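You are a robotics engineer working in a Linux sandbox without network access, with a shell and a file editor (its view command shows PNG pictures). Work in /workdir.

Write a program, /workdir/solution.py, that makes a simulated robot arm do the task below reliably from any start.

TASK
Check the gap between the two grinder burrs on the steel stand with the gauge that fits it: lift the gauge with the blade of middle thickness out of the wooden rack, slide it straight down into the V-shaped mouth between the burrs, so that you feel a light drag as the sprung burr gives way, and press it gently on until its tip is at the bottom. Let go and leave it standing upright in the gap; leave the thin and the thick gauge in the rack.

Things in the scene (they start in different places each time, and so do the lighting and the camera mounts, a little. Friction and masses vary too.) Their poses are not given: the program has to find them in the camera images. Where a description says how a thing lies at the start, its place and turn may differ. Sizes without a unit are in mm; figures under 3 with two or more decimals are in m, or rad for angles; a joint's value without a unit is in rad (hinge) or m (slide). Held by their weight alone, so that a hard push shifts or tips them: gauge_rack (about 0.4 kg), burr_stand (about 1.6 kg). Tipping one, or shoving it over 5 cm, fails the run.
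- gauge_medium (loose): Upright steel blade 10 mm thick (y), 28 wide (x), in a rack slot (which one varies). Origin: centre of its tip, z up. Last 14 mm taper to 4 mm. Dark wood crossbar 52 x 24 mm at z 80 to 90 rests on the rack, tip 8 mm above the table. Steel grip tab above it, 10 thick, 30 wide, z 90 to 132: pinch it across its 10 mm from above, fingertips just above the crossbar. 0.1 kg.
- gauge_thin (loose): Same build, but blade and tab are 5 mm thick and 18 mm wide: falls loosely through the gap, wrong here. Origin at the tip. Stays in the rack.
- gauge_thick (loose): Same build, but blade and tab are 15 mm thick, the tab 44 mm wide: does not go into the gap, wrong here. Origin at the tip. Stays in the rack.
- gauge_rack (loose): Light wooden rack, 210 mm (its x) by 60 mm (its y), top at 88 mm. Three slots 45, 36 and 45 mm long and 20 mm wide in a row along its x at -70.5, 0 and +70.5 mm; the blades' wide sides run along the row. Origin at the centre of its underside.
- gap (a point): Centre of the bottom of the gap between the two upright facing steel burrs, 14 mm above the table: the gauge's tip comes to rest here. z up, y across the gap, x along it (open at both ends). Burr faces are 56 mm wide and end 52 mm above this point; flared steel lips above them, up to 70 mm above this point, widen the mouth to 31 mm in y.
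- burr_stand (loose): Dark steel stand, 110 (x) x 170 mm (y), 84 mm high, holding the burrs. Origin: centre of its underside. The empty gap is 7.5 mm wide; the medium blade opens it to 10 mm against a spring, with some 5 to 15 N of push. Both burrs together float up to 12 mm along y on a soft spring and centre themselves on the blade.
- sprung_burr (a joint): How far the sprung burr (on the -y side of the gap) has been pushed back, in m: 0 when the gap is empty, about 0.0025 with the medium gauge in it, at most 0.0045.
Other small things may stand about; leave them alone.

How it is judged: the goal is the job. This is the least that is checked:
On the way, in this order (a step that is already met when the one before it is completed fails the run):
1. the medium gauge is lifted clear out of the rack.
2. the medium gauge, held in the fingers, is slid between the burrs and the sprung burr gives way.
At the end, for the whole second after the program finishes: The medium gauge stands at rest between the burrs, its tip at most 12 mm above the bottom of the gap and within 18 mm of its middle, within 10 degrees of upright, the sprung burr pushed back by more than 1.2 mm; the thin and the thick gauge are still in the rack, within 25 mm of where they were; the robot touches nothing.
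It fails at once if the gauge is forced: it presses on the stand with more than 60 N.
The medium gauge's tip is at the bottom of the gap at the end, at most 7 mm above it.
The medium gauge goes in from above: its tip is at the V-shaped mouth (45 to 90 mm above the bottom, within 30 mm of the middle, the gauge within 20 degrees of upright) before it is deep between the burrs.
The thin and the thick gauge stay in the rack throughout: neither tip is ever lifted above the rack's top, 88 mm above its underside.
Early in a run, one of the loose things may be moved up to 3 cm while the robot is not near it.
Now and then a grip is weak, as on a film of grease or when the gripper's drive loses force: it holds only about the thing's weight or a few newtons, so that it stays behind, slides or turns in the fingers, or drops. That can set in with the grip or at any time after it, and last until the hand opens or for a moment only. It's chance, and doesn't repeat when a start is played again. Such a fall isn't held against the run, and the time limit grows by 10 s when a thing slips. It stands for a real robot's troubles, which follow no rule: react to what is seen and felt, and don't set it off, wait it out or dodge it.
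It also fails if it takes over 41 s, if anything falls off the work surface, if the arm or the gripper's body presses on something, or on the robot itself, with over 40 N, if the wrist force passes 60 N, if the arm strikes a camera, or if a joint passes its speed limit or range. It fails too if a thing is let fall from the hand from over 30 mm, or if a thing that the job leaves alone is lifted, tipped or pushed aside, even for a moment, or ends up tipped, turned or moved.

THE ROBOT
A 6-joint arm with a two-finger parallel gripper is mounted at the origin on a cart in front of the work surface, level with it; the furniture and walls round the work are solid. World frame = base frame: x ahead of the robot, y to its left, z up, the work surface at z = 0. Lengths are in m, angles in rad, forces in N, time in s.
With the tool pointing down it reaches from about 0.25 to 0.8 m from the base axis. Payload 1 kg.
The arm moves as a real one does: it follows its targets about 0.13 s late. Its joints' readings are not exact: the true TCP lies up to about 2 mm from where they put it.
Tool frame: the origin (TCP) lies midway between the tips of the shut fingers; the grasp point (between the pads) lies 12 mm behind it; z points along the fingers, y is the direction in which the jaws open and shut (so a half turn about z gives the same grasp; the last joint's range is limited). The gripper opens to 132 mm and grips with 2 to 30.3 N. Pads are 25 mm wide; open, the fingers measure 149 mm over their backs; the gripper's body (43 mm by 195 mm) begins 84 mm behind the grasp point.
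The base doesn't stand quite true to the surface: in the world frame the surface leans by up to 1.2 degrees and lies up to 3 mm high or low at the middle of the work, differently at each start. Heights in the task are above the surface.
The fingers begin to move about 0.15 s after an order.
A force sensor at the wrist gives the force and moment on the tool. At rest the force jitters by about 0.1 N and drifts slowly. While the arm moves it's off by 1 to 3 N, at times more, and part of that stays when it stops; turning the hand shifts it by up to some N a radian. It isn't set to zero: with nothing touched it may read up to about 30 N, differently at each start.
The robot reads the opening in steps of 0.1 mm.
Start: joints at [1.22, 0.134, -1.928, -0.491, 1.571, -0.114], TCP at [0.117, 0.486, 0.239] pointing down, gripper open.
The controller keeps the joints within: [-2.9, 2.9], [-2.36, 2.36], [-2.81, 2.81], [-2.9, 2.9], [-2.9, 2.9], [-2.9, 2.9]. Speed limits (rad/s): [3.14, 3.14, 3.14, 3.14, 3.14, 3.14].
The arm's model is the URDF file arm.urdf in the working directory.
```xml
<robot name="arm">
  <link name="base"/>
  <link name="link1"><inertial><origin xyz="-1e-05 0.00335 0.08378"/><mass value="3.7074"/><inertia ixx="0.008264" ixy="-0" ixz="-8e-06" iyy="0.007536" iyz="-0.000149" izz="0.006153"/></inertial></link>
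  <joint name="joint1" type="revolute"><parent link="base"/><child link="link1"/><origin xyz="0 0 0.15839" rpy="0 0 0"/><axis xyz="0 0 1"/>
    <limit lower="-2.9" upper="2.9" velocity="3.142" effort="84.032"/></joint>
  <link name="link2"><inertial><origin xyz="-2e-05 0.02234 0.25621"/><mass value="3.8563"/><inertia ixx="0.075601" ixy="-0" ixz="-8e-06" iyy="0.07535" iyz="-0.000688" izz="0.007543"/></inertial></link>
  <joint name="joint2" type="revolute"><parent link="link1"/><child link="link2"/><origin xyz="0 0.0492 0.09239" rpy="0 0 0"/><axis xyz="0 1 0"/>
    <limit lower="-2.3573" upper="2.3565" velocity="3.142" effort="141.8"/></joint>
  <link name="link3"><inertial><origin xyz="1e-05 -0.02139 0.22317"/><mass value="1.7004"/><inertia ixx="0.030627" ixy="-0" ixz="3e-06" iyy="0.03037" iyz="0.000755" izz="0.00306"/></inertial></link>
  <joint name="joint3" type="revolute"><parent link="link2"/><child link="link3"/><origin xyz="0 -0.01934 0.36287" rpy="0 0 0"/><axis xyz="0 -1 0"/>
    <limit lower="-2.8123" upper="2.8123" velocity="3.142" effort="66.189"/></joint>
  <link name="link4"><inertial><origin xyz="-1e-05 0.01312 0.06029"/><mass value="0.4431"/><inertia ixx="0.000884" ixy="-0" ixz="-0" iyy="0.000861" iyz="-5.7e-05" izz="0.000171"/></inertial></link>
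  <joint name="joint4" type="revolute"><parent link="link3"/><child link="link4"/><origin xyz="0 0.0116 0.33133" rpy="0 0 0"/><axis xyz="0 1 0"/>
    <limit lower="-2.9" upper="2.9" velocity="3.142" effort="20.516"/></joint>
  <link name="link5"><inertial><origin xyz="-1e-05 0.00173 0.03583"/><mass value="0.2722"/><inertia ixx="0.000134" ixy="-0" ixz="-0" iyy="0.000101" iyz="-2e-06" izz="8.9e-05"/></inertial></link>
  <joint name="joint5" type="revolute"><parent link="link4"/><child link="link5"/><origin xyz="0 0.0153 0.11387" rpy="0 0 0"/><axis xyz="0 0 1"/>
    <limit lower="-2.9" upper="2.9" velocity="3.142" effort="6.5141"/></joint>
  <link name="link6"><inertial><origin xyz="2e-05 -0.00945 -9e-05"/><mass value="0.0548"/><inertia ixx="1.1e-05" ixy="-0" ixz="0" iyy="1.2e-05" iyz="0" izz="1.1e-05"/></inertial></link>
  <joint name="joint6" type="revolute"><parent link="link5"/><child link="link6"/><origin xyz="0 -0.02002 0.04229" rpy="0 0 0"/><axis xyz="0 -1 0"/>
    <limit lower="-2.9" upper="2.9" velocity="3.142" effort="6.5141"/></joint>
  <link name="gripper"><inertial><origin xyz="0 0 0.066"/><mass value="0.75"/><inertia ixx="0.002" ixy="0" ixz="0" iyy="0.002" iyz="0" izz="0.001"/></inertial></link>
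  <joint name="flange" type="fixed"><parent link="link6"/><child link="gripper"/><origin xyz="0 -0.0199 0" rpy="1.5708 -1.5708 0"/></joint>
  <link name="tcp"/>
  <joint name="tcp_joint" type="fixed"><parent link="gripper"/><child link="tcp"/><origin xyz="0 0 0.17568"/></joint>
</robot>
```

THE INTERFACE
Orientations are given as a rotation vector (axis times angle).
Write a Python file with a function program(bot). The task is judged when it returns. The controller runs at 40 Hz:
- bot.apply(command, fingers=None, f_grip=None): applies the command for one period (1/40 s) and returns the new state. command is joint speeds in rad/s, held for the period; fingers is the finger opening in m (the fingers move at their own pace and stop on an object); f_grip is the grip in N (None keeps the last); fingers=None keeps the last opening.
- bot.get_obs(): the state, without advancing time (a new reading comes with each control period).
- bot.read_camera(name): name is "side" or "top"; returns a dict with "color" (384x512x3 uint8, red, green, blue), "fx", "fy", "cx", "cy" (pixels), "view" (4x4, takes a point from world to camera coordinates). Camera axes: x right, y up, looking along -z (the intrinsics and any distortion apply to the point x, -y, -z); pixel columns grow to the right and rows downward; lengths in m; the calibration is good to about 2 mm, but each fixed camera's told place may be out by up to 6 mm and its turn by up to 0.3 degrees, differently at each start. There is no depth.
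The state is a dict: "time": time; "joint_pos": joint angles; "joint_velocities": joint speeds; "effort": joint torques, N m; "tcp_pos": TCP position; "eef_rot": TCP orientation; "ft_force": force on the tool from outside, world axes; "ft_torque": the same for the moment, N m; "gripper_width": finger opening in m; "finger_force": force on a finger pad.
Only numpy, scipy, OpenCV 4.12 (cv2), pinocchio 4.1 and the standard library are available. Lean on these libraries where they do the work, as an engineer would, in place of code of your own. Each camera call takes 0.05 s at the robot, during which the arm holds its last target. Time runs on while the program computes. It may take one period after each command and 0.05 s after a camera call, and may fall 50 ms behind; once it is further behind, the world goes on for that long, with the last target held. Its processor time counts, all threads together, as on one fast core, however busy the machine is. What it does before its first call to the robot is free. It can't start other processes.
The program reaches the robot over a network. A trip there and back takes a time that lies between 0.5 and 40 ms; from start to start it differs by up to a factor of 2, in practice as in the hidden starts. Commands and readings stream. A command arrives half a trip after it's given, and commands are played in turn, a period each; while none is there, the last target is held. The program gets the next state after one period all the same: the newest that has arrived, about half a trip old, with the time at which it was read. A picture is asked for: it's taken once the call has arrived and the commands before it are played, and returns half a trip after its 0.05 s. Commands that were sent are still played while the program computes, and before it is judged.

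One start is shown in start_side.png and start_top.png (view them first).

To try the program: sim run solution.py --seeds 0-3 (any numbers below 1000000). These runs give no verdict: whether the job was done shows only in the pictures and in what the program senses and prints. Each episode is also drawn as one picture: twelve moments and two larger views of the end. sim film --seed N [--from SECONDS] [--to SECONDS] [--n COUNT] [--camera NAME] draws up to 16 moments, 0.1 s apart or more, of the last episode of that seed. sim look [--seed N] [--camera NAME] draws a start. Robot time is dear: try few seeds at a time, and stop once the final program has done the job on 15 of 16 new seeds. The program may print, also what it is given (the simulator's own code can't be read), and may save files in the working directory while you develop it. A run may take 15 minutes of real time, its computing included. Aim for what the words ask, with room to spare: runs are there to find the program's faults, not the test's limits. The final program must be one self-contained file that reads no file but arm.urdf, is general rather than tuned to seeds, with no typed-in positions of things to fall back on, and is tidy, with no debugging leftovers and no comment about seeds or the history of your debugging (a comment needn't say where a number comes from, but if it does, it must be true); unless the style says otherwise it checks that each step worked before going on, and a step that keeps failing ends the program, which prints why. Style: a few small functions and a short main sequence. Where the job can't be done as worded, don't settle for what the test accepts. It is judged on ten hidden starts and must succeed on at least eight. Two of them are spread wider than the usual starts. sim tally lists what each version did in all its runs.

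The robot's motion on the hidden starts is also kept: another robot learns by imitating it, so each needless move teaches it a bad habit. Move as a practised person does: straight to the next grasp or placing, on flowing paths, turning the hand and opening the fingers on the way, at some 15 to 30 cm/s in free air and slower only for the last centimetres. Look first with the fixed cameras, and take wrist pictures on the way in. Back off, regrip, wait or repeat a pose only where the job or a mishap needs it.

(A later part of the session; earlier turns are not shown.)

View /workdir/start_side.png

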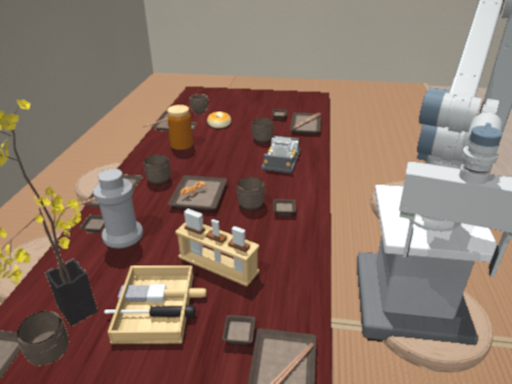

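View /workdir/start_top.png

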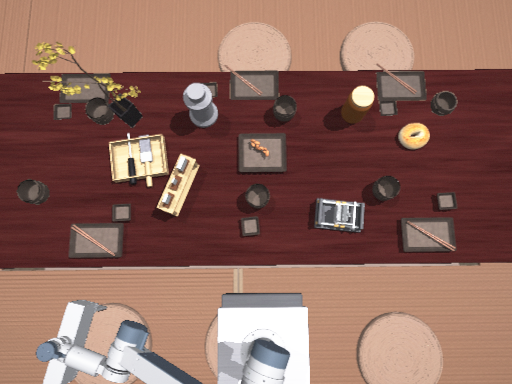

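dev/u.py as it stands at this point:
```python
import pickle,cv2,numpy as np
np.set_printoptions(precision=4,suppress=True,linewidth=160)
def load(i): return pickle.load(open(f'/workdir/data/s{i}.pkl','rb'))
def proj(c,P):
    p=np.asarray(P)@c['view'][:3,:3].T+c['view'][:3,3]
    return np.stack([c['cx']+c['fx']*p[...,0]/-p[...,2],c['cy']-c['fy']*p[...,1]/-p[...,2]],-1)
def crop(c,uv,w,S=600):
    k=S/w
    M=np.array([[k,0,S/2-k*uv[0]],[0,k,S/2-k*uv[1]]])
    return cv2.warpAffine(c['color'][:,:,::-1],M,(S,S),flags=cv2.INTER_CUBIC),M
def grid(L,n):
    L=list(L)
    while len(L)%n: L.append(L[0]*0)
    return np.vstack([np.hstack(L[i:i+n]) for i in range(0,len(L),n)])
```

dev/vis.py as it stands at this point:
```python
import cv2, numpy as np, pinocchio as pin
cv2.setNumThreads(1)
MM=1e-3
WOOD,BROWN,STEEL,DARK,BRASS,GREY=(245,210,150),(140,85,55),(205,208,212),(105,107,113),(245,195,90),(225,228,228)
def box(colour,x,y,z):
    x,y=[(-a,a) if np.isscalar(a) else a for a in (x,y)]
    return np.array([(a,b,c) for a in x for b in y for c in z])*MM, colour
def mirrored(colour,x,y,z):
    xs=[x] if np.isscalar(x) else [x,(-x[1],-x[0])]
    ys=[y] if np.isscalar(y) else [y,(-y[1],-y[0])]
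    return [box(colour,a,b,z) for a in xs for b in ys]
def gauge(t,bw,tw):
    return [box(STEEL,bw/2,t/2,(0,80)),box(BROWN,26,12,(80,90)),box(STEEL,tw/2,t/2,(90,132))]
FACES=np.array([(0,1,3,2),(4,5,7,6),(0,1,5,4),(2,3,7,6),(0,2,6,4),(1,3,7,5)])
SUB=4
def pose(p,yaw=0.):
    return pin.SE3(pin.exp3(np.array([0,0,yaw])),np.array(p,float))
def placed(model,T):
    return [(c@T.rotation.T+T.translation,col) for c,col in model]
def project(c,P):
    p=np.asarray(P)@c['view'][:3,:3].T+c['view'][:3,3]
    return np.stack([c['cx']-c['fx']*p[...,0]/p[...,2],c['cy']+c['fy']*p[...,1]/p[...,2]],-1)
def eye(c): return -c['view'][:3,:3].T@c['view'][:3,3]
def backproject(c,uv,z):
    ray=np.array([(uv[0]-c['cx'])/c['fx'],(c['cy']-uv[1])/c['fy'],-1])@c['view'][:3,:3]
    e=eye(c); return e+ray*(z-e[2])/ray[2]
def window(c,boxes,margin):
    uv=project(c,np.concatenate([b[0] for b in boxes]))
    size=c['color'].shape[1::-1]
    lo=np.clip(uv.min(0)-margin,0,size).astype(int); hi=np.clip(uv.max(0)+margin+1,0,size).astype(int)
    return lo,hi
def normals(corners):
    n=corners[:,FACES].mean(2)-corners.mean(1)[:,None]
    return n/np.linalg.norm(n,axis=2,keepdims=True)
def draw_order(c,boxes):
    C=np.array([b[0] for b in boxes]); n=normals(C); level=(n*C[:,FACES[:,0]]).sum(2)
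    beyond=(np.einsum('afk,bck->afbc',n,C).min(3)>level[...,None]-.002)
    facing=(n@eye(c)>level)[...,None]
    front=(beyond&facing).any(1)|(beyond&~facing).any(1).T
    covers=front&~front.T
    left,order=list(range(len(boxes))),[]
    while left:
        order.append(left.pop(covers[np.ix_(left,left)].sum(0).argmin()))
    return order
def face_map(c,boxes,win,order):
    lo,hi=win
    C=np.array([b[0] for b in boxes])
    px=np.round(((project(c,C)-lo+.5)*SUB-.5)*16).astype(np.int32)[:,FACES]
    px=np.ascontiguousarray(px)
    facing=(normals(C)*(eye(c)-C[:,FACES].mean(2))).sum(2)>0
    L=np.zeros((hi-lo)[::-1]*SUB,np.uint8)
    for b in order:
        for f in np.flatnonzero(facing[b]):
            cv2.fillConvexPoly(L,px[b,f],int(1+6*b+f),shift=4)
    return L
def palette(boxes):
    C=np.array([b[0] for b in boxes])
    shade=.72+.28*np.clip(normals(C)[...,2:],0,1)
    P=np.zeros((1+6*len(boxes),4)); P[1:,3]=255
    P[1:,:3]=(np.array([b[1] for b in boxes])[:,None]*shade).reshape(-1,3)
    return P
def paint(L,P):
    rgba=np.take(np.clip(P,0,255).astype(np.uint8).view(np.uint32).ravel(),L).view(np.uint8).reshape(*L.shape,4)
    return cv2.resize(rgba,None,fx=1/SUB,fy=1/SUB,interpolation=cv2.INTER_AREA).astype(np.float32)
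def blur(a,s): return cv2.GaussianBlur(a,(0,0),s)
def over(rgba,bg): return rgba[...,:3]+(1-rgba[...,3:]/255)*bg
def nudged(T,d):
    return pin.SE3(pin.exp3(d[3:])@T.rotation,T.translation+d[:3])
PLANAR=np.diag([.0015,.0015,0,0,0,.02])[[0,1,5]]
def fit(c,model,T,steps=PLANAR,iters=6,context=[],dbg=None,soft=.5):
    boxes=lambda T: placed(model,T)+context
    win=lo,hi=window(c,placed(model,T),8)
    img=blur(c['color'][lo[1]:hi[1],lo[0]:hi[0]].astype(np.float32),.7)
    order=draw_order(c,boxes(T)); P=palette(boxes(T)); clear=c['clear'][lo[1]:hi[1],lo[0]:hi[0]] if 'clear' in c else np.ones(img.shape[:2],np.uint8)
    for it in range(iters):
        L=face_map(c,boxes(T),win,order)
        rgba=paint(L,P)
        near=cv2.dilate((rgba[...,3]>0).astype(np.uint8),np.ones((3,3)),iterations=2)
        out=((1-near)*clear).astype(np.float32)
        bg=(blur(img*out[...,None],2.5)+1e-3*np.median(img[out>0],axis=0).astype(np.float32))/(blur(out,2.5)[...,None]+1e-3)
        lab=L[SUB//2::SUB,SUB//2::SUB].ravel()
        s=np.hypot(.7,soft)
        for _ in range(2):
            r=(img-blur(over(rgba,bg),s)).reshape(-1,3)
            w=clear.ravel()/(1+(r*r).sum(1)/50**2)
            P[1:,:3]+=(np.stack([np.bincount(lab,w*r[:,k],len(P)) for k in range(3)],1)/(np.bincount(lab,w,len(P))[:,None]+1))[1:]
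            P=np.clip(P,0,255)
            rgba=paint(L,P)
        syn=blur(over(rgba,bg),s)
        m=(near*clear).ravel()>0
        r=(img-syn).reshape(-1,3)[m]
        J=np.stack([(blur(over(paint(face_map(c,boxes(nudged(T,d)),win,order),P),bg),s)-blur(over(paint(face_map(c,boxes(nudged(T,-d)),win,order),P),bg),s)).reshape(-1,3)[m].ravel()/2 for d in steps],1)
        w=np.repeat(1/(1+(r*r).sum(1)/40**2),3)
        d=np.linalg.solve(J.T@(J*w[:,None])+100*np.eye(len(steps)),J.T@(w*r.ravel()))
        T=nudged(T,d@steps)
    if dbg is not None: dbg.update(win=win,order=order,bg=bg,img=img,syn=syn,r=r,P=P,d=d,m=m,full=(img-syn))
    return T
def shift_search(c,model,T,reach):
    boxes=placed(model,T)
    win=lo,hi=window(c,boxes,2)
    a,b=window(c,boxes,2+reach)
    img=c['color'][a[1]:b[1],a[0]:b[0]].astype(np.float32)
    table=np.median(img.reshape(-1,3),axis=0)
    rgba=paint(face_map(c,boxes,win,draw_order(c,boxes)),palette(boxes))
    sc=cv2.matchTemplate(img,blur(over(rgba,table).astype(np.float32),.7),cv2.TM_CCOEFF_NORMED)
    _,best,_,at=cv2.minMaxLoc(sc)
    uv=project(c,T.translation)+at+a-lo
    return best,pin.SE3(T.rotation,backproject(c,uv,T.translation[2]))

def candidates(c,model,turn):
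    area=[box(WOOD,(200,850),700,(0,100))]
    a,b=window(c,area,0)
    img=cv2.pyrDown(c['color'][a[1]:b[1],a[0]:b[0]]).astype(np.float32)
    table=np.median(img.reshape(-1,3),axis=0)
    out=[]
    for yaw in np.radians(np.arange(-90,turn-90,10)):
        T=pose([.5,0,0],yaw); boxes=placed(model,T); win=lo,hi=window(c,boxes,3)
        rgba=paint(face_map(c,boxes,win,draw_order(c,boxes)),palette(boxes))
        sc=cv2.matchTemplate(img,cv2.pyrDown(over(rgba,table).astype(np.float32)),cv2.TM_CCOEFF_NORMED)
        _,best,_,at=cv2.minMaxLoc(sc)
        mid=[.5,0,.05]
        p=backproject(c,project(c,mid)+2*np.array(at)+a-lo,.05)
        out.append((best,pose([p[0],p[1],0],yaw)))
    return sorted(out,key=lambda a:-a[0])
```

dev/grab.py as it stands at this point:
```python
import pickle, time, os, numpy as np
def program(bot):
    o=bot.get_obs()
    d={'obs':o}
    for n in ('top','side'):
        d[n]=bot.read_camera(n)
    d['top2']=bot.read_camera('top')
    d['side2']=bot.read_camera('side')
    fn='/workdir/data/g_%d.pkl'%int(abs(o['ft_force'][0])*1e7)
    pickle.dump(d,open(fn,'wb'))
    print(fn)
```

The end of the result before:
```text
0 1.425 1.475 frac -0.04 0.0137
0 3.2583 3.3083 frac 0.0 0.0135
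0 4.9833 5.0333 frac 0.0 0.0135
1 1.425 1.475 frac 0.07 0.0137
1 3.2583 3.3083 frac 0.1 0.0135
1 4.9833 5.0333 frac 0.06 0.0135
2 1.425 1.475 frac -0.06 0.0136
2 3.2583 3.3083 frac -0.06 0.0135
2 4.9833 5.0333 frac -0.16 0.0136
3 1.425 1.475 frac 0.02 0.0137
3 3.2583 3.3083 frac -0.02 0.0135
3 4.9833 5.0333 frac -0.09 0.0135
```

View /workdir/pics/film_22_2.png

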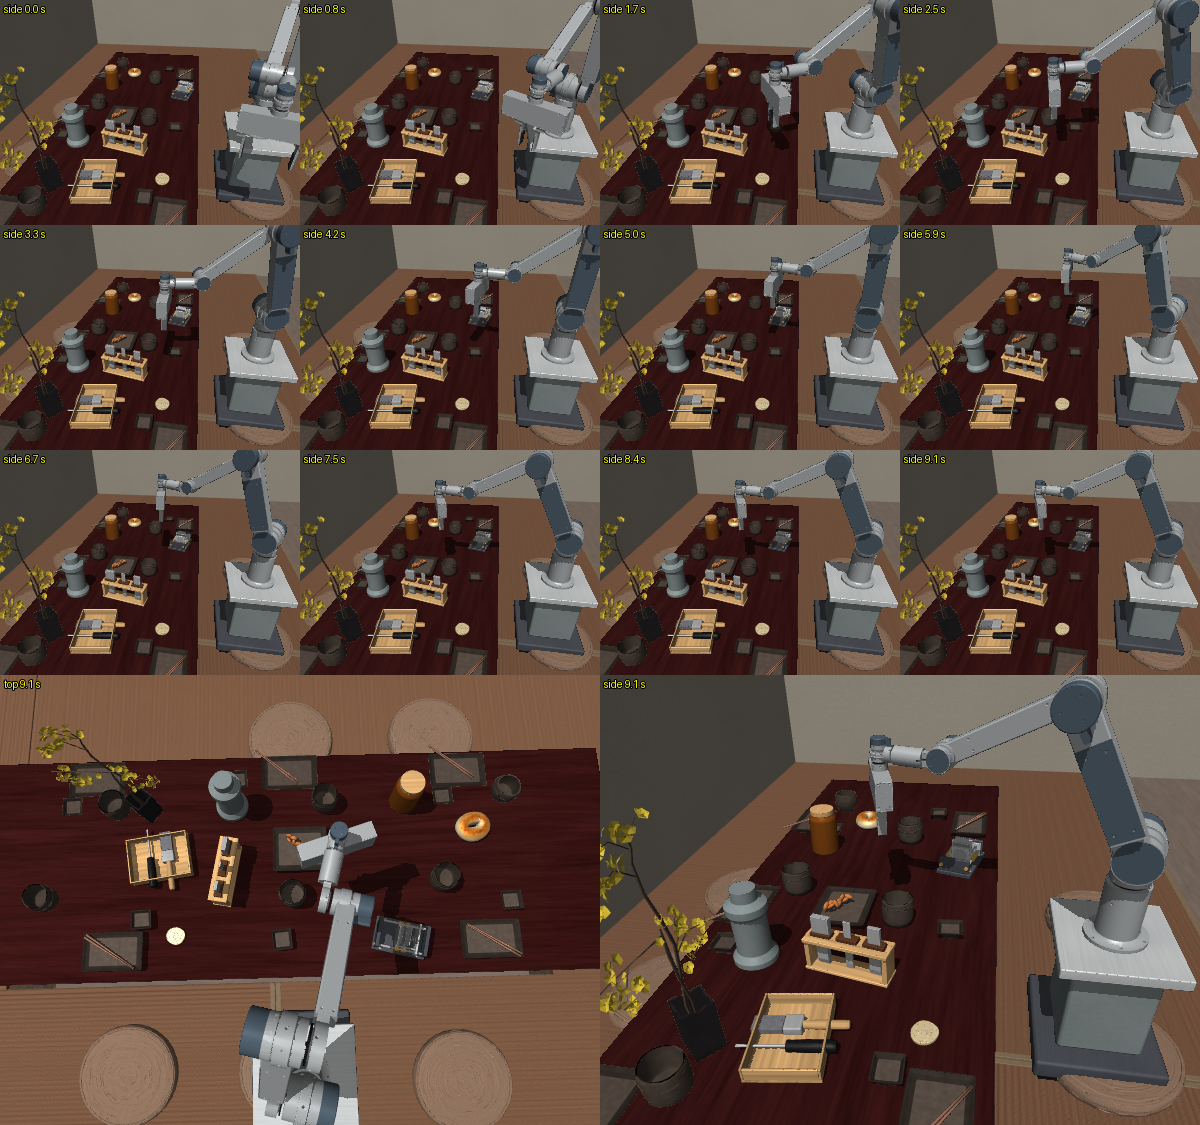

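```bash
cd /workdir; cat > solution.py <<'E'
"""Take the medium gauge from its rack and stand it in the gap between the burrs.

Things are located by drawing box models of them into the camera pictures and
adjusting the pose until drawing and picture agree. The hand, whose pose is
known, is located the same way to correct the told camera poses.
"""
from collections import deque
from itertools import permutations
from math import comb

import cv2
import numpy as np
import pinocchio as pin
from scipy.optimize import least_squares

cv2.setNumThreads(1)

DT = 1 / 40
MM = 1e-3
X, Y, Z = np.eye(3)
CAMERAS = ("top", "side")

TRAVEL, NEAR, SLIDE, SEAT = 0.28, 0.12, 0.04, 0.008   # tool speeds, m/s
OPENING, GRIP = 0.04, 30.0
PINCH_HEIGHT = 0.094      # fingertips above the gauge's tip; the crossbar ends at 0.090
GAP_BOTTOM, LIP_TOP = 0.014, 0.084


class Failure(Exception):
    """A step did not work."""


# ---------------------------------------------------------------- shapes

def pose(place=(0, 0, 0), turn=(0, 0, 0)):
    return pin.SE3(pin.exp3(np.array(turn, float)), np.array(place, float))


def box(colour, x, y, z):
    """Corners and colour of a box. Extents are in mm: a range or a half width."""
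    x, y = [(-e, e) if np.isscalar(e) else e for e in (x, y)]
    return np.array([(a, b, c) for a in x for b in y for c in z]) * MM, colour


def mirrored(colour, x, y, z):
    """A box and its mirror images in those of x and y that are given as a range."""
    xs, ys = [[e] if np.isscalar(e) else [e, (-e[1], -e[0])] for e in (x, y)]
    return [box(colour, a, b, z) for a in xs for b in ys]


def placed(model, at):
    return [(corners @ at.rotation.T + at.translation, colour) for corners, colour in model]


WOOD, BROWN, BRASS = (245, 210, 150), (140, 85, 55), (245, 195, 90)
DARK, GREY, STEEL, BRIGHT = (105, 107, 113), (190, 192, 192), (215, 218, 220), (250, 250, 250)


def gauge_model(thickness, blade, tab):
    return [box(STEEL, blade / 2, thickness / 2, (0, 80)), box(BROWN, 26, 12, (80, 90)),
            box(STEEL, tab / 2, thickness / 2, (90, 132))]


def hand_model(opening):
    inner = opening / 2 / MM
    return ([box(STEEL, 21.5, 97.5, (-175.7, -103.7))]
            + mirrored(GREY, 12, (inner, inner + 8), (-103.7, 0)))


# Sizes that the task does not give were measured in camera pictures.
THIN, MEDIUM, THICK = gauge_model(5, 18, 18), gauge_model(10, 28, 30), gauge_model(15, 28, 44)
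SEATS = [pose((x * MM, 0, 8 * MM)) for x in (-66, 0, 66)]    # of the gauges, in the rack's frame
RACK = [box(WOOD, 105, 30, (0, 8)), *mirrored(WOOD, (91, 103), 25, (8, 80)),
        box(WOOD, 105, 30, (80, 88))]
STAND = [box(DARK, 55, 85, (0, 10)),                          # base
         *mirrored(DARK, 47, (69, 81), (10, 55)),             # end walls
         *mirrored(BRASS, (35, 45), (81, 83), (29, 39)),      # rail caps
         *mirrored(BRIGHT, (37, 43), (50, 69), (31, 37)),     # rails
         *mirrored(BRIGHT, (37, 43), (18, 50), (31, 37)),
         *mirrored(BRASS, (40, 46), (2.5, 18), (28, 40)),     # bushes
         box(BRIGHT, 48, (-49.5, -42), (14, 61)),             # back plate
         *[box(BRIGHT, x, (-42, 20), (55, 59.5)) for x in ((-36.5, -32), (32, 36.5))],  # ties
         *mirrored(STEEL, 36, (3, 20), (14, 55)),             # burrs
         *mirrored(STEEL, 27, (8, 19), (55, 83))]             # lips


def racked(gauges):
    """The rack with these gauges in its slots; None leaves a slot empty."""
    return RACK + [b for gauge, seat in zip(gauges, SEATS) if gauge for b in placed(gauge, seat)]


# ---------------------------------------------------------------- drawing and comparing

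FACES = np.array([(0, 1, 3, 2), (4, 5, 7, 6), (0, 1, 5, 4), (2, 3, 7, 6), (0, 2, 6, 4), (1, 3, 7, 5)])
SUB = 4     # drawn points per pixel, each way


def blur(image, sigma):
    return cv2.GaussianBlur(image, (0, 0), sigma)


def faces_of(boxes):
    """Corners of the boxes, and the outward normal and offset of each face's plane."""
    corners = np.array([c for c, _ in boxes])
    centres = corners[:, FACES].mean(2)
    normals = centres - corners.mean(1)[:, None]
    normals /= np.linalg.norm(normals, axis=2, keepdims=True)
    return corners, normals, (normals * centres).sum(2)


class Shot:
    """A picture, with the camera's pose and the hand's state when it was taken."""

    def __init__(self, name, camera, tcp, opening, links):
        self.name, self.image, self.tcp, self.links = name, camera["color"], tcp, links
        self.focal = np.array([camera["fx"], -camera["fy"]])
        self.centre = np.array([camera["cx"], camera["cy"]])
        self.told = self.view = pin.SE3(np.array(camera["view"]))
        self.opening = opening

    @property
    def eye(self):
        return self.view.inverse().translation

    @property
    def hand(self):
        return placed(hand_model(self.opening), self.tcp)

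    def project(self, points, view=None):
        view = self.view if view is None else view
        p = np.asarray(points) @ view.rotation.T + view.translation
        return self.centre - self.focal * p[..., :2] / p[..., 2:]

    def shifted(self, point, pixels, axes):
        """The point, moved along two axes so that its image moves by these pixels."""
        goal = self.project(point) + pixels
        for _ in range(3):
            slope = (self.project(point + axes * MM) - self.project(point)) / MM
            point = point + (goal - self.project(point)) @ np.linalg.pinv(slope) @ axes
        return point

    def window(self, boxes, margin):
        """Pixel corners of the part of the picture that holds the boxes."""
        pixels = self.project(np.concatenate([c for c, _ in boxes]))
        bounds = np.array([pixels.min(0) - margin, pixels.max(0) + margin + 1])
        return np.clip(bounds, 0, self.image.shape[1::-1]).astype(int)

    def unhidden(self):
        """1 where the arm's links do not cover the picture, else 0."""
        mask = np.ones(self.image.shape[:2], np.uint8)
        for a, b, radius in self.links:
            width = 2 * radius * self.focal[0] / np.linalg.norm(b - self.eye)
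            cv2.line(mask, *self.project([a, b]).round().astype(int), 0, int(width))
        return mask


def crop(image, window):
    (left, top), (right, bottom) = window
    return image[top:bottom, left:right].astype(np.float32)


class Sketch:
    """Draws boxes as a camera sees them, into a window of its picture."""

    def __init__(self, shot, boxes, window):
        self.shot, self.window = shot, window
        corners, normals, offsets = faces_of(boxes)
        # Paint from the back: a face plane that parts two boxes tells which is in front.
        beyond = np.einsum("afk,bck->afbc", normals, corners).min(3) > offsets[..., None] - 2 * MM
        facing = (normals @ shot.eye > offsets)[..., None]
        behind = (beyond & facing).any(1) | (beyond & ~facing).any(1).T
        behind &= ~behind.T
        left, self.order = list(range(len(boxes))), []
        while left:
            self.order.append(left.pop(behind[np.ix_(left, left)].sum(0).argmin()))
        shade = 0.72 + 0.28 * np.clip(normals[..., 2:], 0, 1)
        self.colours = np.zeros((1 + 6 * len(boxes), 4))
        self.colours[1:, :3] = (np.array([c for _, c in boxes])[:, None] * shade).reshape(-1, 3)
        self.colours[1:, 3] = 255

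    def faces(self, boxes):
        """The number of the face seen at each drawn point, 0 for none."""
        corners, normals, offsets = faces_of(boxes)
        points = (self.shot.project(corners) - self.window[0] + 0.5) * SUB - 0.5
        outlines = np.ascontiguousarray(np.round(points * 16).astype(np.int32)[:, FACES])
        facing = normals @ self.shot.eye > offsets
        labels = np.zeros((self.window[1] - self.window[0])[::-1] * SUB, np.uint8)
        for b in self.order:
            for f in np.flatnonzero(facing[b]):
                cv2.fillConvexPoly(labels, outlines[b, f], int(1 + 6 * b + f), shift=4)
        return labels

    def paint(self, labels, background):
        packed = self.colours.clip(0, 255).astype(np.uint8).view(np.uint32).ravel()
        fine = packed.take(labels).view(np.uint8).reshape(*labels.shape, 4)
        rgba = cv2.resize(fine, None, fx=1 / SUB, fy=1 / SUB, interpolation=cv2.INTER_AREA)
        rgba = rgba.astype(np.float32)
        return blur(rgba[..., :3] + (1 - rgba[..., 3:] / 255) * background, 0.85)


class Comparison(Sketch):
    """A sketch that takes its face colours and its background from the picture."""

    def __init__(self, shot, boxes, context):
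        super().__init__(shot, boxes + context, shot.window(boxes, 8))
        self.context, self.own_faces = context, 6 * len(boxes)
        self.image = blur(crop(shot.image, self.window), 0.7)
        self.unhidden = crop(shot.unhidden(), self.window)

    def linearise(self, boxes, variants):
        """Weighted colour errors, and their slopes between each pair of varied poses."""
        labels = self.faces(boxes + self.context)
        seen = labels[SUB // 2::SUB, SUB // 2::SUB]
        own, drawn = [cv2.dilate(m.astype(np.uint8), np.ones((5, 5))) > 0
                      for m in ((seen > 0) & (seen <= self.own_faces), seen > 0)]
        around = (~drawn * self.unhidden)[..., None]
        typical = np.median(self.image, axis=(0, 1))
        background = ((blur(self.image * around, 2.5) + 1e-3 * typical)
                      / (blur(around, 2.5)[..., None] + 1e-3))
        for _ in range(2):
            error = (self.image - self.paint(labels, background)).reshape(-1, 3)
            weight = self.unhidden.ravel() / (1 + (error ** 2).sum(1) / 50 ** 2)
            sums = np.array([np.bincount(seen.ravel(), weight * e, len(self.colours))
                             for e in (*error.T, 1)]).T
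            self.colours[1:, :3] += sums[1:, :3] / (sums[1:, 3:] + 1)
            self.colours = self.colours.clip(0, 255)
        used = own & (self.unhidden > 0)
        error = (self.image - self.paint(labels, background))[used]
        weight = (1 + (error ** 2).sum(1, keepdims=True) / 40 ** 2) ** -0.5
        slopes = []
        for pair in variants:
            plus, minus = [self.paint(self.faces(v + self.context), background) for v in pair]
            slopes.append((weight * (plus - minus)[used] / 2).ravel())
        return (weight * error).ravel(), np.array(slopes).T


def freedoms(shifts, turns):
    """Small trial moves, one to a row: along the first world axes, about the second."""
    return np.array([np.r_[1.5 * MM * a, 0, 0, 0] for a in shifts]
                    + [np.r_[0, 0, 0, 0.02 * a] for a in turns])


PLANAR = freedoms((X, Y), (Z,))


def nudged(at, move):
    return pin.SE3(pin.exp3(move[3:]) @ at.rotation, at.translation + move[:3])


def fit(shots, model, at, moves=PLANAR, context=(), rounds=8):
    """Refine a pose that is right to a few pixels (Gauss-Newton on the colours)."""
    views = [Comparison(shot, placed(model, at), list(context)) for shot in shots]
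    for _ in range(rounds):
        variants = [[placed(model, nudged(at, m)) for m in (move, -move)] for move in moves]
        error, slopes = map(np.concatenate,
                            zip(*[v.linearise(placed(model, at), variants) for v in views]))
        step = np.linalg.solve(slopes.T @ slopes + 100 * np.eye(len(moves)), slopes.T @ error)
        at = nudged(at, step @ moves)
        if np.abs(step).max() < 0.1:
            break
    return at


def match(shot, model, at, reach, axes=(X, Y), coarse=False):
    """Slide the model's sketch up to `reach` pixels: the best correlation and its pose."""
    boxes = placed(model, at)
    window, area = shot.window(boxes, 3), shot.window(boxes, 3 + np.asarray(reach))
    if (window[1] - window[0]).min() < 8:
        return 0.0, at
    image, sketch = crop(shot.image, area), Sketch(shot, boxes, window)
    template = sketch.paint(sketch.faces(boxes), np.median(image[::4, ::4], axis=(0, 1)))
    if coarse:
        image, template = cv2.pyrDown(image), cv2.pyrDown(template)
    _, score, _, corner = cv2.minMaxLoc(cv2.matchTemplate(image, template, cv2.TM_CCOEFF_NORMED))
    pixels = np.array(corner) * (1 + coarse) + area[0] - window[0]
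    middle = np.mean([corners for corners, _ in boxes], axis=(0, 1))
    return score, pose(shot.shifted(middle, pixels, np.array(axes)) - middle) * at


def search(shots, model, name):
    """Find a thing that stands anywhere within the arm's reach, turned any way."""
    top = shots[0]
    mid_reach, half_span = 0.525 * X, np.array([0.7, 0.33]) * top.focal[0] / top.eye[2]
    guesses = [match(top, model, pose(mid_reach, yaw * Z), half_span, coarse=True)
               for yaw in np.radians(np.arange(-90, 90, 10))]
    guesses.sort(key=lambda guess: -guess[0])
    rivals = [[match(shot, model, at * pose(turn=flip * Z), 7) for shot in shots]
              for _, at in guesses[:4] for flip in (0, np.pi)]
    best = max(rivals, key=lambda views: sum(score for score, _ in views))
    print(name, [round(s, 2) for s, _ in best])
    if best[0][0] < 0.55:
        raise Failure(f"the {name} is not to be seen")
    return [at for _, at in best]


class Calibration:
    """Corrects the told camera poses by bundle adjustment on the hand and the things."""

    def __init__(self):
        self.marks = []     # (shot, known point or name of a thing, pixel where it was seen)
        self.points = {}    # things' places
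        self.errors = {name: np.zeros(6) for name in CAMERAS}

    def correct(self, shot):
        shot.view = pin.exp6(self.errors[shot.name]) * shot.told
        return shot

    def add_hand(self, shot):
        body = pose(-0.14 * Z)
        model = placed(hand_model(shot.opening), body.inverse())
        known = shot.tcp * body
        seen = fit([shot], model, known, rounds=12)
        self.marks.append((shot, known.translation, shot.project(seen.translation)))

    def add_thing(self, shot, name, at):
        self.points[name] = at.translation.copy()
        self.marks.append((shot, name, shot.project(at.translation)))

    def solve(self):
        spread = np.repeat([3 * MM, np.radians(0.15)], 3)

        def unpack(x):
            return (dict(zip(CAMERAS, x[:12].reshape(2, 6) * spread)),
                    dict(zip(self.points, x[12:].reshape(-1, 3))))

        def misfit(x):
            errors, points = unpack(x)
            pixels = [shot.project(points[p] if isinstance(p, str) else p,
                                   pin.exp6(errors[shot.name]) * shot.told) - seen
                      for shot, p, seen in self.marks]
            return np.r_[np.ravel(pixels) / 0.3, x[:12], x[14::3] / (4 * MM)]

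        start = np.r_[np.zeros(12), np.ravel(list(self.points.values()))]
        r = least_squares(misfit, start, method="lm", xtol=1e-4)
        self.errors, self.points = unpack(r.x)
        print("cal", r.fun.round(1), self.points)


# ---------------------------------------------------------------- the arm

class Arm:
    """Leads the tool along paths. The joint targets are a running mean of the lead's,
    which rounds off starts, stops and the joins between successive moves."""

    def __init__(self, bot):
        self.model = pin.buildModelFromUrdf("arm.urdf")
        self.data, self.frame = self.model.createData(), self.model.getFrameId("tcp")
        self.bot, self.state = bot, bot.get_obs()
        self.target = self.state["joint_pos"].copy()
        self.trail = deque([self.target] * 10, maxlen=10)
        self.fingers = None

    def forward(self, joints):
        pin.framesForwardKinematics(self.model, self.data, joints)
        return self.data.oMf[self.frame].copy()

    def inverse(self, goal, joints):
        for _ in range(30):
            error = pin.log6(self.forward(joints).actInv(goal)).vector
            if np.abs(error).max() < 1e-6:
                break
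            jac = pin.computeFrameJacobian(self.model, self.data, joints, self.frame)
            joints = joints + np.linalg.solve(jac.T @ jac + 1e-4 * np.eye(6), jac.T @ error)
        return joints

    @property
    def tcp(self):
        return self.forward(self.state["joint_pos"])

    @property
    def lead(self):
        return self.forward(self.trail[-1])

    def step(self, goal=None):
        """One control period, with the lead at `goal` or where it was."""
        self.trail.append(self.trail[-1] if goal is None else self.inverse(goal, self.trail[-1]))
        speeds = (np.mean(self.trail, axis=0) - self.target) / DT
        speeds /= max(1, np.abs(speeds).max() / 2.4)
        self.target = self.target + speeds * DT
        self.state = self.bot.apply(speeds, fingers=self.fingers, f_grip=GRIP)

    def halt(self):
        """Drop what is left of the path and stay where the arm is."""
        self.trail.extend([self.state["joint_pos"].copy()] * self.trail.maxlen)

    def wait(self, seconds):
        for _ in range(round(seconds / DT)):
            self.step()

    def path(self, goal, speed, via=()):
        """Poses, a period apart, on a Bezier curve from the lead to the goal."""
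        start = self.lead
        points = np.array([start.translation, *via, goal.translation])
        u, n = np.linspace(0, 1, 100)[:, None], len(points) - 1
        curve = sum(comb(n, k) * u ** k * (1 - u) ** (n - k) * p for k, p in enumerate(points))
        length = np.r_[0, np.cumsum(np.linalg.norm(np.diff(curve, axis=0), axis=1))]
        turn = pin.log3(goal.rotation @ start.rotation.T)
        count = int(max(length[-1] / speed, np.linalg.norm(turn) / 1.2) / DT) + 1
        return [pin.SE3(pin.exp3(turn * np.sin(s * np.pi / 2) ** 2) @ start.rotation,
                        np.array([np.interp(s * length[-1], length, c) for c in curve.T]))
                for s in np.arange(1, count + 1) / count]

    def move(self, goal, speed, via=()):
        for at in self.path(goal, speed, via):
            self.step(at)

    def handiest(self, goals):
        """Of tool poses that do the same, the one with the least turn from the lead."""
        here = self.lead.rotation
        return min(goals, key=lambda g: np.linalg.norm(pin.log3(g.rotation @ here.T)))

    def shoot(self, name):
        before, camera = self.state, self.bot.read_camera(name)
        self.state = after = self.bot.get_obs()
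        taken = np.clip(1 - 0.05 / max(after["time"] - before["time"], 0.05), 0, 1)
        tcp = self.forward(before["joint_pos"] + taken * (after["joint_pos"] - before["joint_pos"]))
        spine = [self.data.oMi[j].translation.copy() for j in (3, 4, 5, 6)]
        spine += [tcp.act(-0.24 * Z), tcp.act(-0.17 * Z)]
        links = list(zip(spine, spine[1:], (0.055, 0.04, 0.03, 0.027, 0.027)))
        return Shot(name, camera, tcp, before["gripper_width"], links)


# ---------------------------------------------------------------- the scene

class Scene:
    """Where the rack, the stand and the medium gauge are."""

    def __init__(self, arm):
        self.arm, self.calibration = arm, Calibration()
        shots = self.look(*CAMERAS)
        racks = search(shots, racked([MEDIUM] * 3), "rack")
        racks = [fit([s], racked([MEDIUM] * 3), at, rounds=3) for s, at in zip(shots, racks)]
        orders = sorted(((sum(match(s, racked(order)[len(RACK):], at, 0)[0] for s, at in zip(shots, racks)), i)
                         for i, order in enumerate(permutations((THIN, MEDIUM, THICK)))), reverse=True)
        print("orders", orders[:2])
        order = list(permutations((THIN, MEDIUM, THICK)))[orders[0][1]]
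        self.slot = [g is MEDIUM for g in order].index(True)
        self.models = {"rack": racked([None if g is MEDIUM else g for g in order]), "stand": STAND}
        self.poses = {}
        for name, model, guesses in (("rack", racked(order), racks),
                                     ("stand", STAND, search(shots, STAND, "stand"))):
            seen = [fit([shot], model, at) for shot, at in zip(shots, guesses)]
            self.poses[name] = seen[0]
            for shot, at in zip(shots, seen):
                self.calibration.add_thing(shot, name, at)
        self.calibrate(shots)
        for name, at in self.poses.items():
            at.translation = self.calibration.points[name]
        self.gauge = fit(shots, MEDIUM, self.poses["rack"] * SEATS[self.slot],
                         context=self.boxes("rack"))
        print("gauge in rack", (self.poses["rack"].actInv(self.gauge)).translation, pin.log3(self.poses["rack"].actInv(self.gauge).rotation))

    def look(self, *cameras):
        return [self.calibration.correct(self.arm.shoot(name)) for name in cameras]

    def boxes(self, name):
        return placed(self.models[name], self.poses[name])

    def calibrate(self, shots):
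        for shot in shots:
            self.calibration.add_hand(shot)
        self.calibration.solve()
        for shot in shots:
            self.calibration.correct(shot)
        for name, at in self.poses.items():
            at.translation = np.r_[at.translation[:2], self.calibration.points[name][2]]

    def track(self, shot, name, tolerance):
        """Follow a thing that may have been moved; returns the move if it has been."""
        model, old = self.models[name], self.poses[name]
        score, guess = match(shot, model, old, 16)
        new = fit([shot], model, guess, context=shot.hand, rounds=4)
        print("track", name, shot.name, round(score, 2), new.translation - old.translation, pin.log3(new.rotation @ old.rotation.T)[2])
        if score < 0.5 or np.linalg.norm(new.translation - old.translation) < tolerance:
            return None
        self.poses[name] = new
        return new * old.inverse()

    def gauge_in_hand(self, shot, held):
        """The gauge's pose in the tool frame; it can slide and turn only between the pads."""
        across, jaws, along = shot.tcp.rotation.T
        expected = shot.tcp * held
        score, guess = match(shot, MEDIUM[:2], expected, (3, 11), (across, along))
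        seen = fit([shot], MEDIUM, guess, freedoms((across, along), (jaws,)), shot.hand, rounds=5)
        d = expected.actInv(seen)
        print("in hand", round(score, 2), d.translation, pin.log3(d.rotation))
        return shot.tcp.actInv(seen)


# ---------------------------------------------------------------- the job

HALF_TURN = pose(turn=np.pi * Z)
PINCH = pose(PINCH_HEIGHT * Z, np.pi * X)     # the tool in the gauge's frame


def raised(at, height):
    return pose(height * Z) * at


def pick(arm, scene):
    def grasp_pose():
        return arm.handiest([scene.gauge * PINCH, scene.gauge * PINCH * HALF_TURN])

    arm.fingers = OPENING
    above = raised(grasp_pose(), 0.06)
    arm.move(above, TRAVEL, via=[raised(above, 0.07).translation])
    move = scene.track(*scene.look("side"), "rack", 3 * MM)
    if move is not None:
        scene.gauge = move * scene.gauge
        arm.move(raised(grasp_pose(), 0.06), NEAR)
    arm.move(grasp_pose(), NEAR)
    arm.wait(0.3)
    arm.fingers = 0.0
    arm.wait(0.1)
    shots = scene.look(*CAMERAS)
    scene.calibrate(shots)
    scene.track(shots[0], "stand", 0)
    arm.wait(0.1)
    print("grip", arm.state["time"], arm.state["gripper_width"], arm.state["finger_force"])
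    return arm.tcp.actInv(scene.gauge)


def insert(arm, scene, held):
    def tool_at(height):
        tips = [scene.poses["stand"] * pose(height * Z) * flip for flip in (pose(), HALF_TURN)]
        return arm.handiest([tip * held.inverse() for tip in tips])

    held.translation = held.translation * [1, 0, 1]
    held.rotation = pin.exp3(np.pi * X) if held.rotation[0, 0] > 0 else pin.exp3(np.pi * Y)
    arm.move(raised(arm.lead, 0.10), 0.2)
    above = tool_at(LIP_TOP + 0.025)
    arm.move(above, TRAVEL, via=[raised(arm.lead, 0.05).translation, raised(above, 0.06).translation])
    shot, = scene.look("side")
    scene.gauge_in_hand(shot, held)
    scene.track(shot, "stand", 4 * MM)
    arm.move(tool_at(LIP_TOP - 0.005), NEAR)
    zero = arm.state["ft_force"][2]
    for at in arm.path(tool_at(GAP_BOTTOM + 0.006), SLIDE):
        arm.step(at)
        if arm.state["ft_force"][2] - zero > 25:
            arm.halt()
            raise Failure("jam")
    for at in arm.path(tool_at(GAP_BOTTOM - 0.008), SEAT):
        arm.step(at)
        if arm.state["ft_force"][2] - zero > 18:
            break
    print("seated", arm.state["time"], scene.poses["stand"].actInv(arm.tcp * held).translation)
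    arm.halt()
    arm.fingers = OPENING
    arm.wait(0.3)
    arm.move(raised(arm.lead, 0.07), 0.2)
    arm.wait(0.3)
    shots = scene.look(*CAMERAS)
    seen = fit(shots[1:], MEDIUM, scene.poses["stand"] * pose(GAP_BOTTOM * Z), freedoms((X, Z), (Y,)), scene.boxes("stand") + shots[1].hand)
    d = scene.poses["stand"].actInv(seen)
    print("end", d.translation, pin.log3(d.rotation))


def program(bot):
    np.set_printoptions(precision=4, suppress=True, linewidth=200)
    arm = Arm(bot)
    try:
        scene = Scene(arm)
        insert(arm, scene, pick(arm, scene))
    except Failure as why:
        print("Stopped:", why)
E
cat > dev/wrap.py <<'E'
import pickle, numpy as np, types
S=types.ModuleType('S'); exec(compile(open('/workdir/solution.py').read(),'solution.py','exec'),S.__dict__)
class Rec:
    def __init__(s,b): s.b=b; s.log=[]; s.pics=[]
    def apply(s,c,fingers=None,f_grip=None):
        o=s.b.apply(c,fingers=fingers,f_grip=f_grip); s.log.append((np.array(c),fingers,o)); return o
    def get_obs(s): return s.b.get_obs()
    def read_camera(s,n):
        a=s.b.get_obs(); c=s.b.read_camera(n); s.pics.append((n,c,a,s.b.get_obs())); return c
def program(bot):
    r=Rec(bot)
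    try: S.program(r)
    finally:
        fn='/workdir/data/g_%d.pkl'%int(abs(r.pics[0][2]['ft_force'][0])*1e7)
        pickle.dump((r.log,r.pics),open(fn,'wb')); print(fn)
E
cat > dev/off.py <<'E'
import sys,time; sys.path.insert(0,'/workdir')
from u import *
import solution as S
class Fake:
    def __init__(s,d): s.d=d
    def get_obs(s): return s.d['obs']
    def read_camera(s,n): return s.d[n]
for s in map(int,sys.argv[1:]):
    print('--',s); a=S.Arm(Fake(load(s))); t=time.time(); sc=S.Scene(a); print(sc.slot,time.time()-t)
E
cd dev; OMP_NUM_THREADS=1 python off.py $(seq 0 15)
```

```text
-- 0
rack [0.94, 0.68]
orders [(0.6806154847145081, 0), (0.5550281405448914, 1)]
stand [0.93, 0.96]
cal [ 0.2  0.  -0.   0.2 -0.1 -0.2  0.2 -0.1  0.   0.4 -0.1 -0.3 -0.3  1.  -0.5  0.8  0.1 -0.8  0.2 -1.4  0.3 -0.7  0.2 -0.5  0.8 -0.4] {'rack': array([0.5213, 0.1721, 0.0032]), 'stand': array([ 0.5319, -0.2858, -0.0015])}
gauge in rack [ 0.0001 -0.001   0.008 ] [0.     0.     0.0088]
1 0.6783463954925537
-- 1
rack [0.85, 0.79]
orders [(0.6483749449253082, 1), (0.6104189157485962, 0)]
stand [0.86, 0.94]
cal [ 0.1 -0.1  0.1  0.1  0.2  0.1 -0.1  0.3 -0.  -0.   0.  -0.3 -0.7 -0.3  0.  -0.3  0.9  0.1 -0.1 -0.3 -0.   0.6 -0.  -0.5  0.3  1.2] {'rack': array([0.5715, 0.2231, 0.0012]), 'stand': array([ 0.4333, -0.0421,  0.0047])}
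gauge in rack [0.0653 0.0001 0.008 ] [0.     0.     0.0228]
2 0.8402485847473145
-- 2
rack [0.86, 0.84]
orders [(0.6546606421470642, 2), (0.5893480479717255, 0)]
stand [0.87, 0.91]
cal [ 0.2  0.1 -0.1  0.2 -0.1 -0.3  0.3 -0.2  0.   0.3  0.1 -0.3 -0.3  0.8 -0.2  0.6  0.2 -0.8 -0.9 -1.7 -0.4 -1.1  1.2 -0.6  1.  -0.7] {'rack': array([0.6388, 0.2352, 0.004 ]), 'stand': array([ 0.4   , -0.3284, -0.0026])}
gauge in rack [-0.0657 -0.0021  0.008 ] [0.     0.     0.0085]
0 0.7761557102203369
-- 3
rack [0.82, 0.78]
orders [(0.8692798018455505, 4), (0.7697662115097046, 5)]
stand [0.87, 0.95]
cal [-0.  -0.3  0.2  0.1  0.1  0.1 -0.1  0.1 -0.2  0.2 -0.1 -0.1  0.5  0.1 -0.6  0.  -0.6  0.1  0.1 -0.1  0.3  0.3 -0.  -0.3  0.1  0.4] {'rack': array([0.4555, 0.1671, 0.0002]), 'stand': array([ 0.4972, -0.2499,  0.0015])}
gauge in rack [ 0.0661 -0.0008  0.008 ] [0.     0.     0.0148]
2 0.6020088195800781
-- 4
rack [0.9, 0.8]
orders [(0.6941401064395905, 3), (0.5860934555530548, 1)]
stand [0.86, 0.93]
cal [ 0.2  0.2 -0.2  0.2  0.1 -0.6  0.6  0.4 -0.1  0.2 -0.1 -0.4 -0.1 -0.3 -0.6 -0.4  0.1 -0.7 -0.3 -0.8  0.3  0.5  1.  -0.4  0.8  0.7] {'rack': array([0.4468, 0.2077, 0.0034]), 'stand': array([ 0.4857, -0.2026,  0.0026])}
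gauge in rack [-0.0656 -0.0007  0.008 ] [ 0.     -0.     -0.0008]
0 0.9721705913543701
-- 5
rack [0.78, 0.79]
orders [(0.6165081858634949, 3), (0.610391765832901, 1)]
stand [0.84, 0.92]
cal [ 0.3 -0.1  0.1  0.3 -0.2 -0.4  0.4 -0.2 -0.1  0.5 -0.3 -0.1  0.1  0.3 -0.7 -0.  -0.4 -0.8  0.2  0.1  0.6  0.   0.7 -0.1  1.4 -0.9] {'rack': array([0.5443, 0.2958, 0.0056]), 'stand': array([ 0.5901, -0.2904, -0.0037])}
gauge in rack [-0.0658 -0.0007  0.008 ] [ 0.     -0.     -0.0082]
0 0.9242029190063477
-- 6
rack [0.92, 0.77]
orders [(0.8022485375404358, 3), (0.6998507976531982, 1)]
stand [0.81, 0.95]
cal [ 0.3 -0.3  0.2  0.3  0.2  0.1 -0.2  0.3 -0.3  0.1 -0.1 -0.5  0.2 -0.2 -0.8 -0.1 -0.   0.5  0.2 -1.2  0.3  0.4 -0.3 -1.   1.3  0.8] {'rack': array([0.4866, 0.2316, 0.005 ]), 'stand': array([ 0.531 , -0.3258,  0.0033])}
gauge in rack [-0.0656 -0.0007  0.008 ] [ 0.     -0.     -0.0108]
0 0.9107155799865723
-- 7
rack [0.89, 0.73]
orders [(0.8071061968803406, 2), (0.767509937286377, 4)]
stand [0.88, 0.93]
cal [ 0.4  0.  -0.1  0.4 -0.   0.  -0.  -0.  -0.3 -0.   0.  -0.3  0.3 -0.2 -0.4  0.1 -0.   0.4  0.  -0.5 -0.2  0.3 -0.1 -0.5  1.7 -0.1] {'rack': array([0.5219, 0.2566, 0.0067]), 'stand': array([ 0.4111, -0.2351, -0.0003])}
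gauge in rack [-0.0663  0.0003  0.008 ] [0.     0.     0.0007]
0 0.8584914207458496
-- 8
rack [0.92, 0.77]
orders [(0.7000379860401154, 5), (0.6133114397525787, 4)]
stand [0.93, 0.79]
cal [ 0.1 -0.   0.   0.1  0.1 -0.1  0.1  0.2 -0.1  0.1 -0.1 -0.   0.1  0.1 -0.5  0.1 -0.  -0.   0.4  0.9  0.3  1.2 -0.2  0.   0.4  0.7] {'rack': array([0.5   , 0.0918, 0.0017]), 'stand': array([ 0.4729, -0.1792,  0.0026])}
gauge in rack [0.     0.0001 0.008 ] [0.     0.     0.0098]
1 1.0182602405548096
-- 9
rack [0.84, 0.77]
orders [(0.7454997301101685, 0), (0.7387166917324066, 1)]
stand [0.88, 0.95]
cal [-0.2  0.   0.  -0.2 -0.  -0.2  0.2  0.1  0.2  0.5 -0.  -0.1 -0.4  1.5 -0.4  1.1 -0.1 -1.4 -0.6 -1.6  0.2 -1.2  0.9 -0.1 -1.  -0. ] {'rack': array([ 0.6443,  0.1652, -0.0039]), 'stand': array([ 0.5747, -0.2399, -0.0001])}
gauge in rack [ 0.0003 -0.0002  0.008 ] [0.     0.     0.0202]
1 1.0695383548736572
-- 10
rack [0.88, 0.8]
orders [(0.7342987656593323, 4), (0.6403323411941528, 2)]
stand [0.89, 0.95]
cal [ 0.2 -0.1  0.   0.3 -0.  -0.5  0.4  0.1 -0.1  0.4 -0.3 -0.4 -0.2  0.2 -0.6 -0.2  0.  -0.9  0.3 -1.2  0.7 -0.2  0.6 -0.6  1.2 -0.1] {'rack': array([0.4858, 0.2971, 0.0046]), 'stand': array([ 0.5146, -0.2955, -0.0004])}
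gauge in rack [ 0.0666 -0.      0.008 ] [0.     0.     0.0108]
2 0.8657107353210449
-- 11
rack [0.92, 0.85]
orders [(0.6931131184101105, 0), (0.601546436548233, 2)]
stand [0.89, 0.89]
cal [-0.1 -1.1  0.8  0.1 -0.  -0.6  0.6  0.1  0.1  0.9 -0.8 -0.  -0.  -1.1 -1.  -2.4 -0.7 -1.2  0.3  0.3  2.3  0.4  1.5 -0.4 -0.5 -0.1] {'rack': array([ 0.5084,  0.2304, -0.002 ]), 'stand': array([ 0.4236, -0.1355, -0.0005])}
gauge in rack [ 0.0006 -0.0014  0.008 ] [0.     0.     0.0417]
1 1.0352208614349365
-- 12
rack [0.91, 0.7]
orders [(0.7048880457878113, 2), (0.6178288161754608, 0)]
stand [0.9, 0.95]
cal [-0.1  0.1 -0.1 -0.1  0.2 -0.6  0.6  0.5  0.1  0.4 -0.2 -0.2 -0.5  0.2 -0.5 -0.2  0.2 -1.2  0.1 -0.5  0.8  0.5  0.8 -0.  -0.5  1. ] {'rack': array([ 0.4155,  0.2995, -0.002 ]), 'stand': array([ 0.4215, -0.2422,  0.0041])}
gauge in rack [-0.0662  0.0003  0.008 ] [ 0.    -0.    -0.011]
0 0.8594892024993896
-- 13
rack [0.9, 0.71]
orders [(0.7210350036621094, 0), (0.6490745842456818, 2)]
stand [0.91, 0.97]
cal [ 0.1  0.2 -0.1  0.  -0.1  0.1 -0.1 -0.2  0.1  0.   0.   0.1 -0.3  0.7  0.2  0.8  0.3 -0.2  0.3  0.5 -0.3 -0.  -0.4  0.4  0.2 -0.4] {'rack': array([0.6197, 0.2735, 0.0008]), 'stand': array([ 0.6595, -0.2597, -0.0017])}
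gauge in rack [ 0.0003 -0.0001  0.008 ] [0.     0.     0.0047]
1 0.8539502620697021
-- 14
rack [0.91, 0.72]
orders [(0.5934548825025558, 2), (0.5268596112728119, 4)]
stand [0.88, 0.94]
cal [ 0.  -0.  -0.   0.   0.1 -0.1  0.   0.2  0.1 -0.   0.1 -0.2 -0.7 -0.4  0.3 -0.4  0.8 -0.1 -0.8 -0.5 -0.3  0.1  0.6 -0.3  0.1  0.5] {'rack': array([0.5501, 0.208 , 0.0005]), 'stand': array([ 0.433 , -0.3084,  0.0018])}
gauge in rack [-0.0658  0.0006  0.008 ] [ 0.     -0.     -0.0062]
0 0.7961950302124023
-- 15
rack [0.88, 0.72]
orders [(0.6904319524765015, 2), (0.642812043428421, 4)]
stand [0.87, 0.86]
cal [ 0.1 -0.2  0.1  0.1 -0.1  0.   0.  -0.1  0.1  0.1 -0.1 -0.2 -0.4  0.1  0.  -0.1  0.3 -0.3  0.5 -0.9  0.5 -0.5 -0.3 -0.4  0.5 -0.4] {'rack': array([0.6009, 0.1511, 0.0019]), 'stand': array([ 0.4709, -0.1011, -0.0014])}
gauge in rack [-0.066 -0.     0.008] [ 0.     -0.     -0.0017]
0 0.9971632957458496
```

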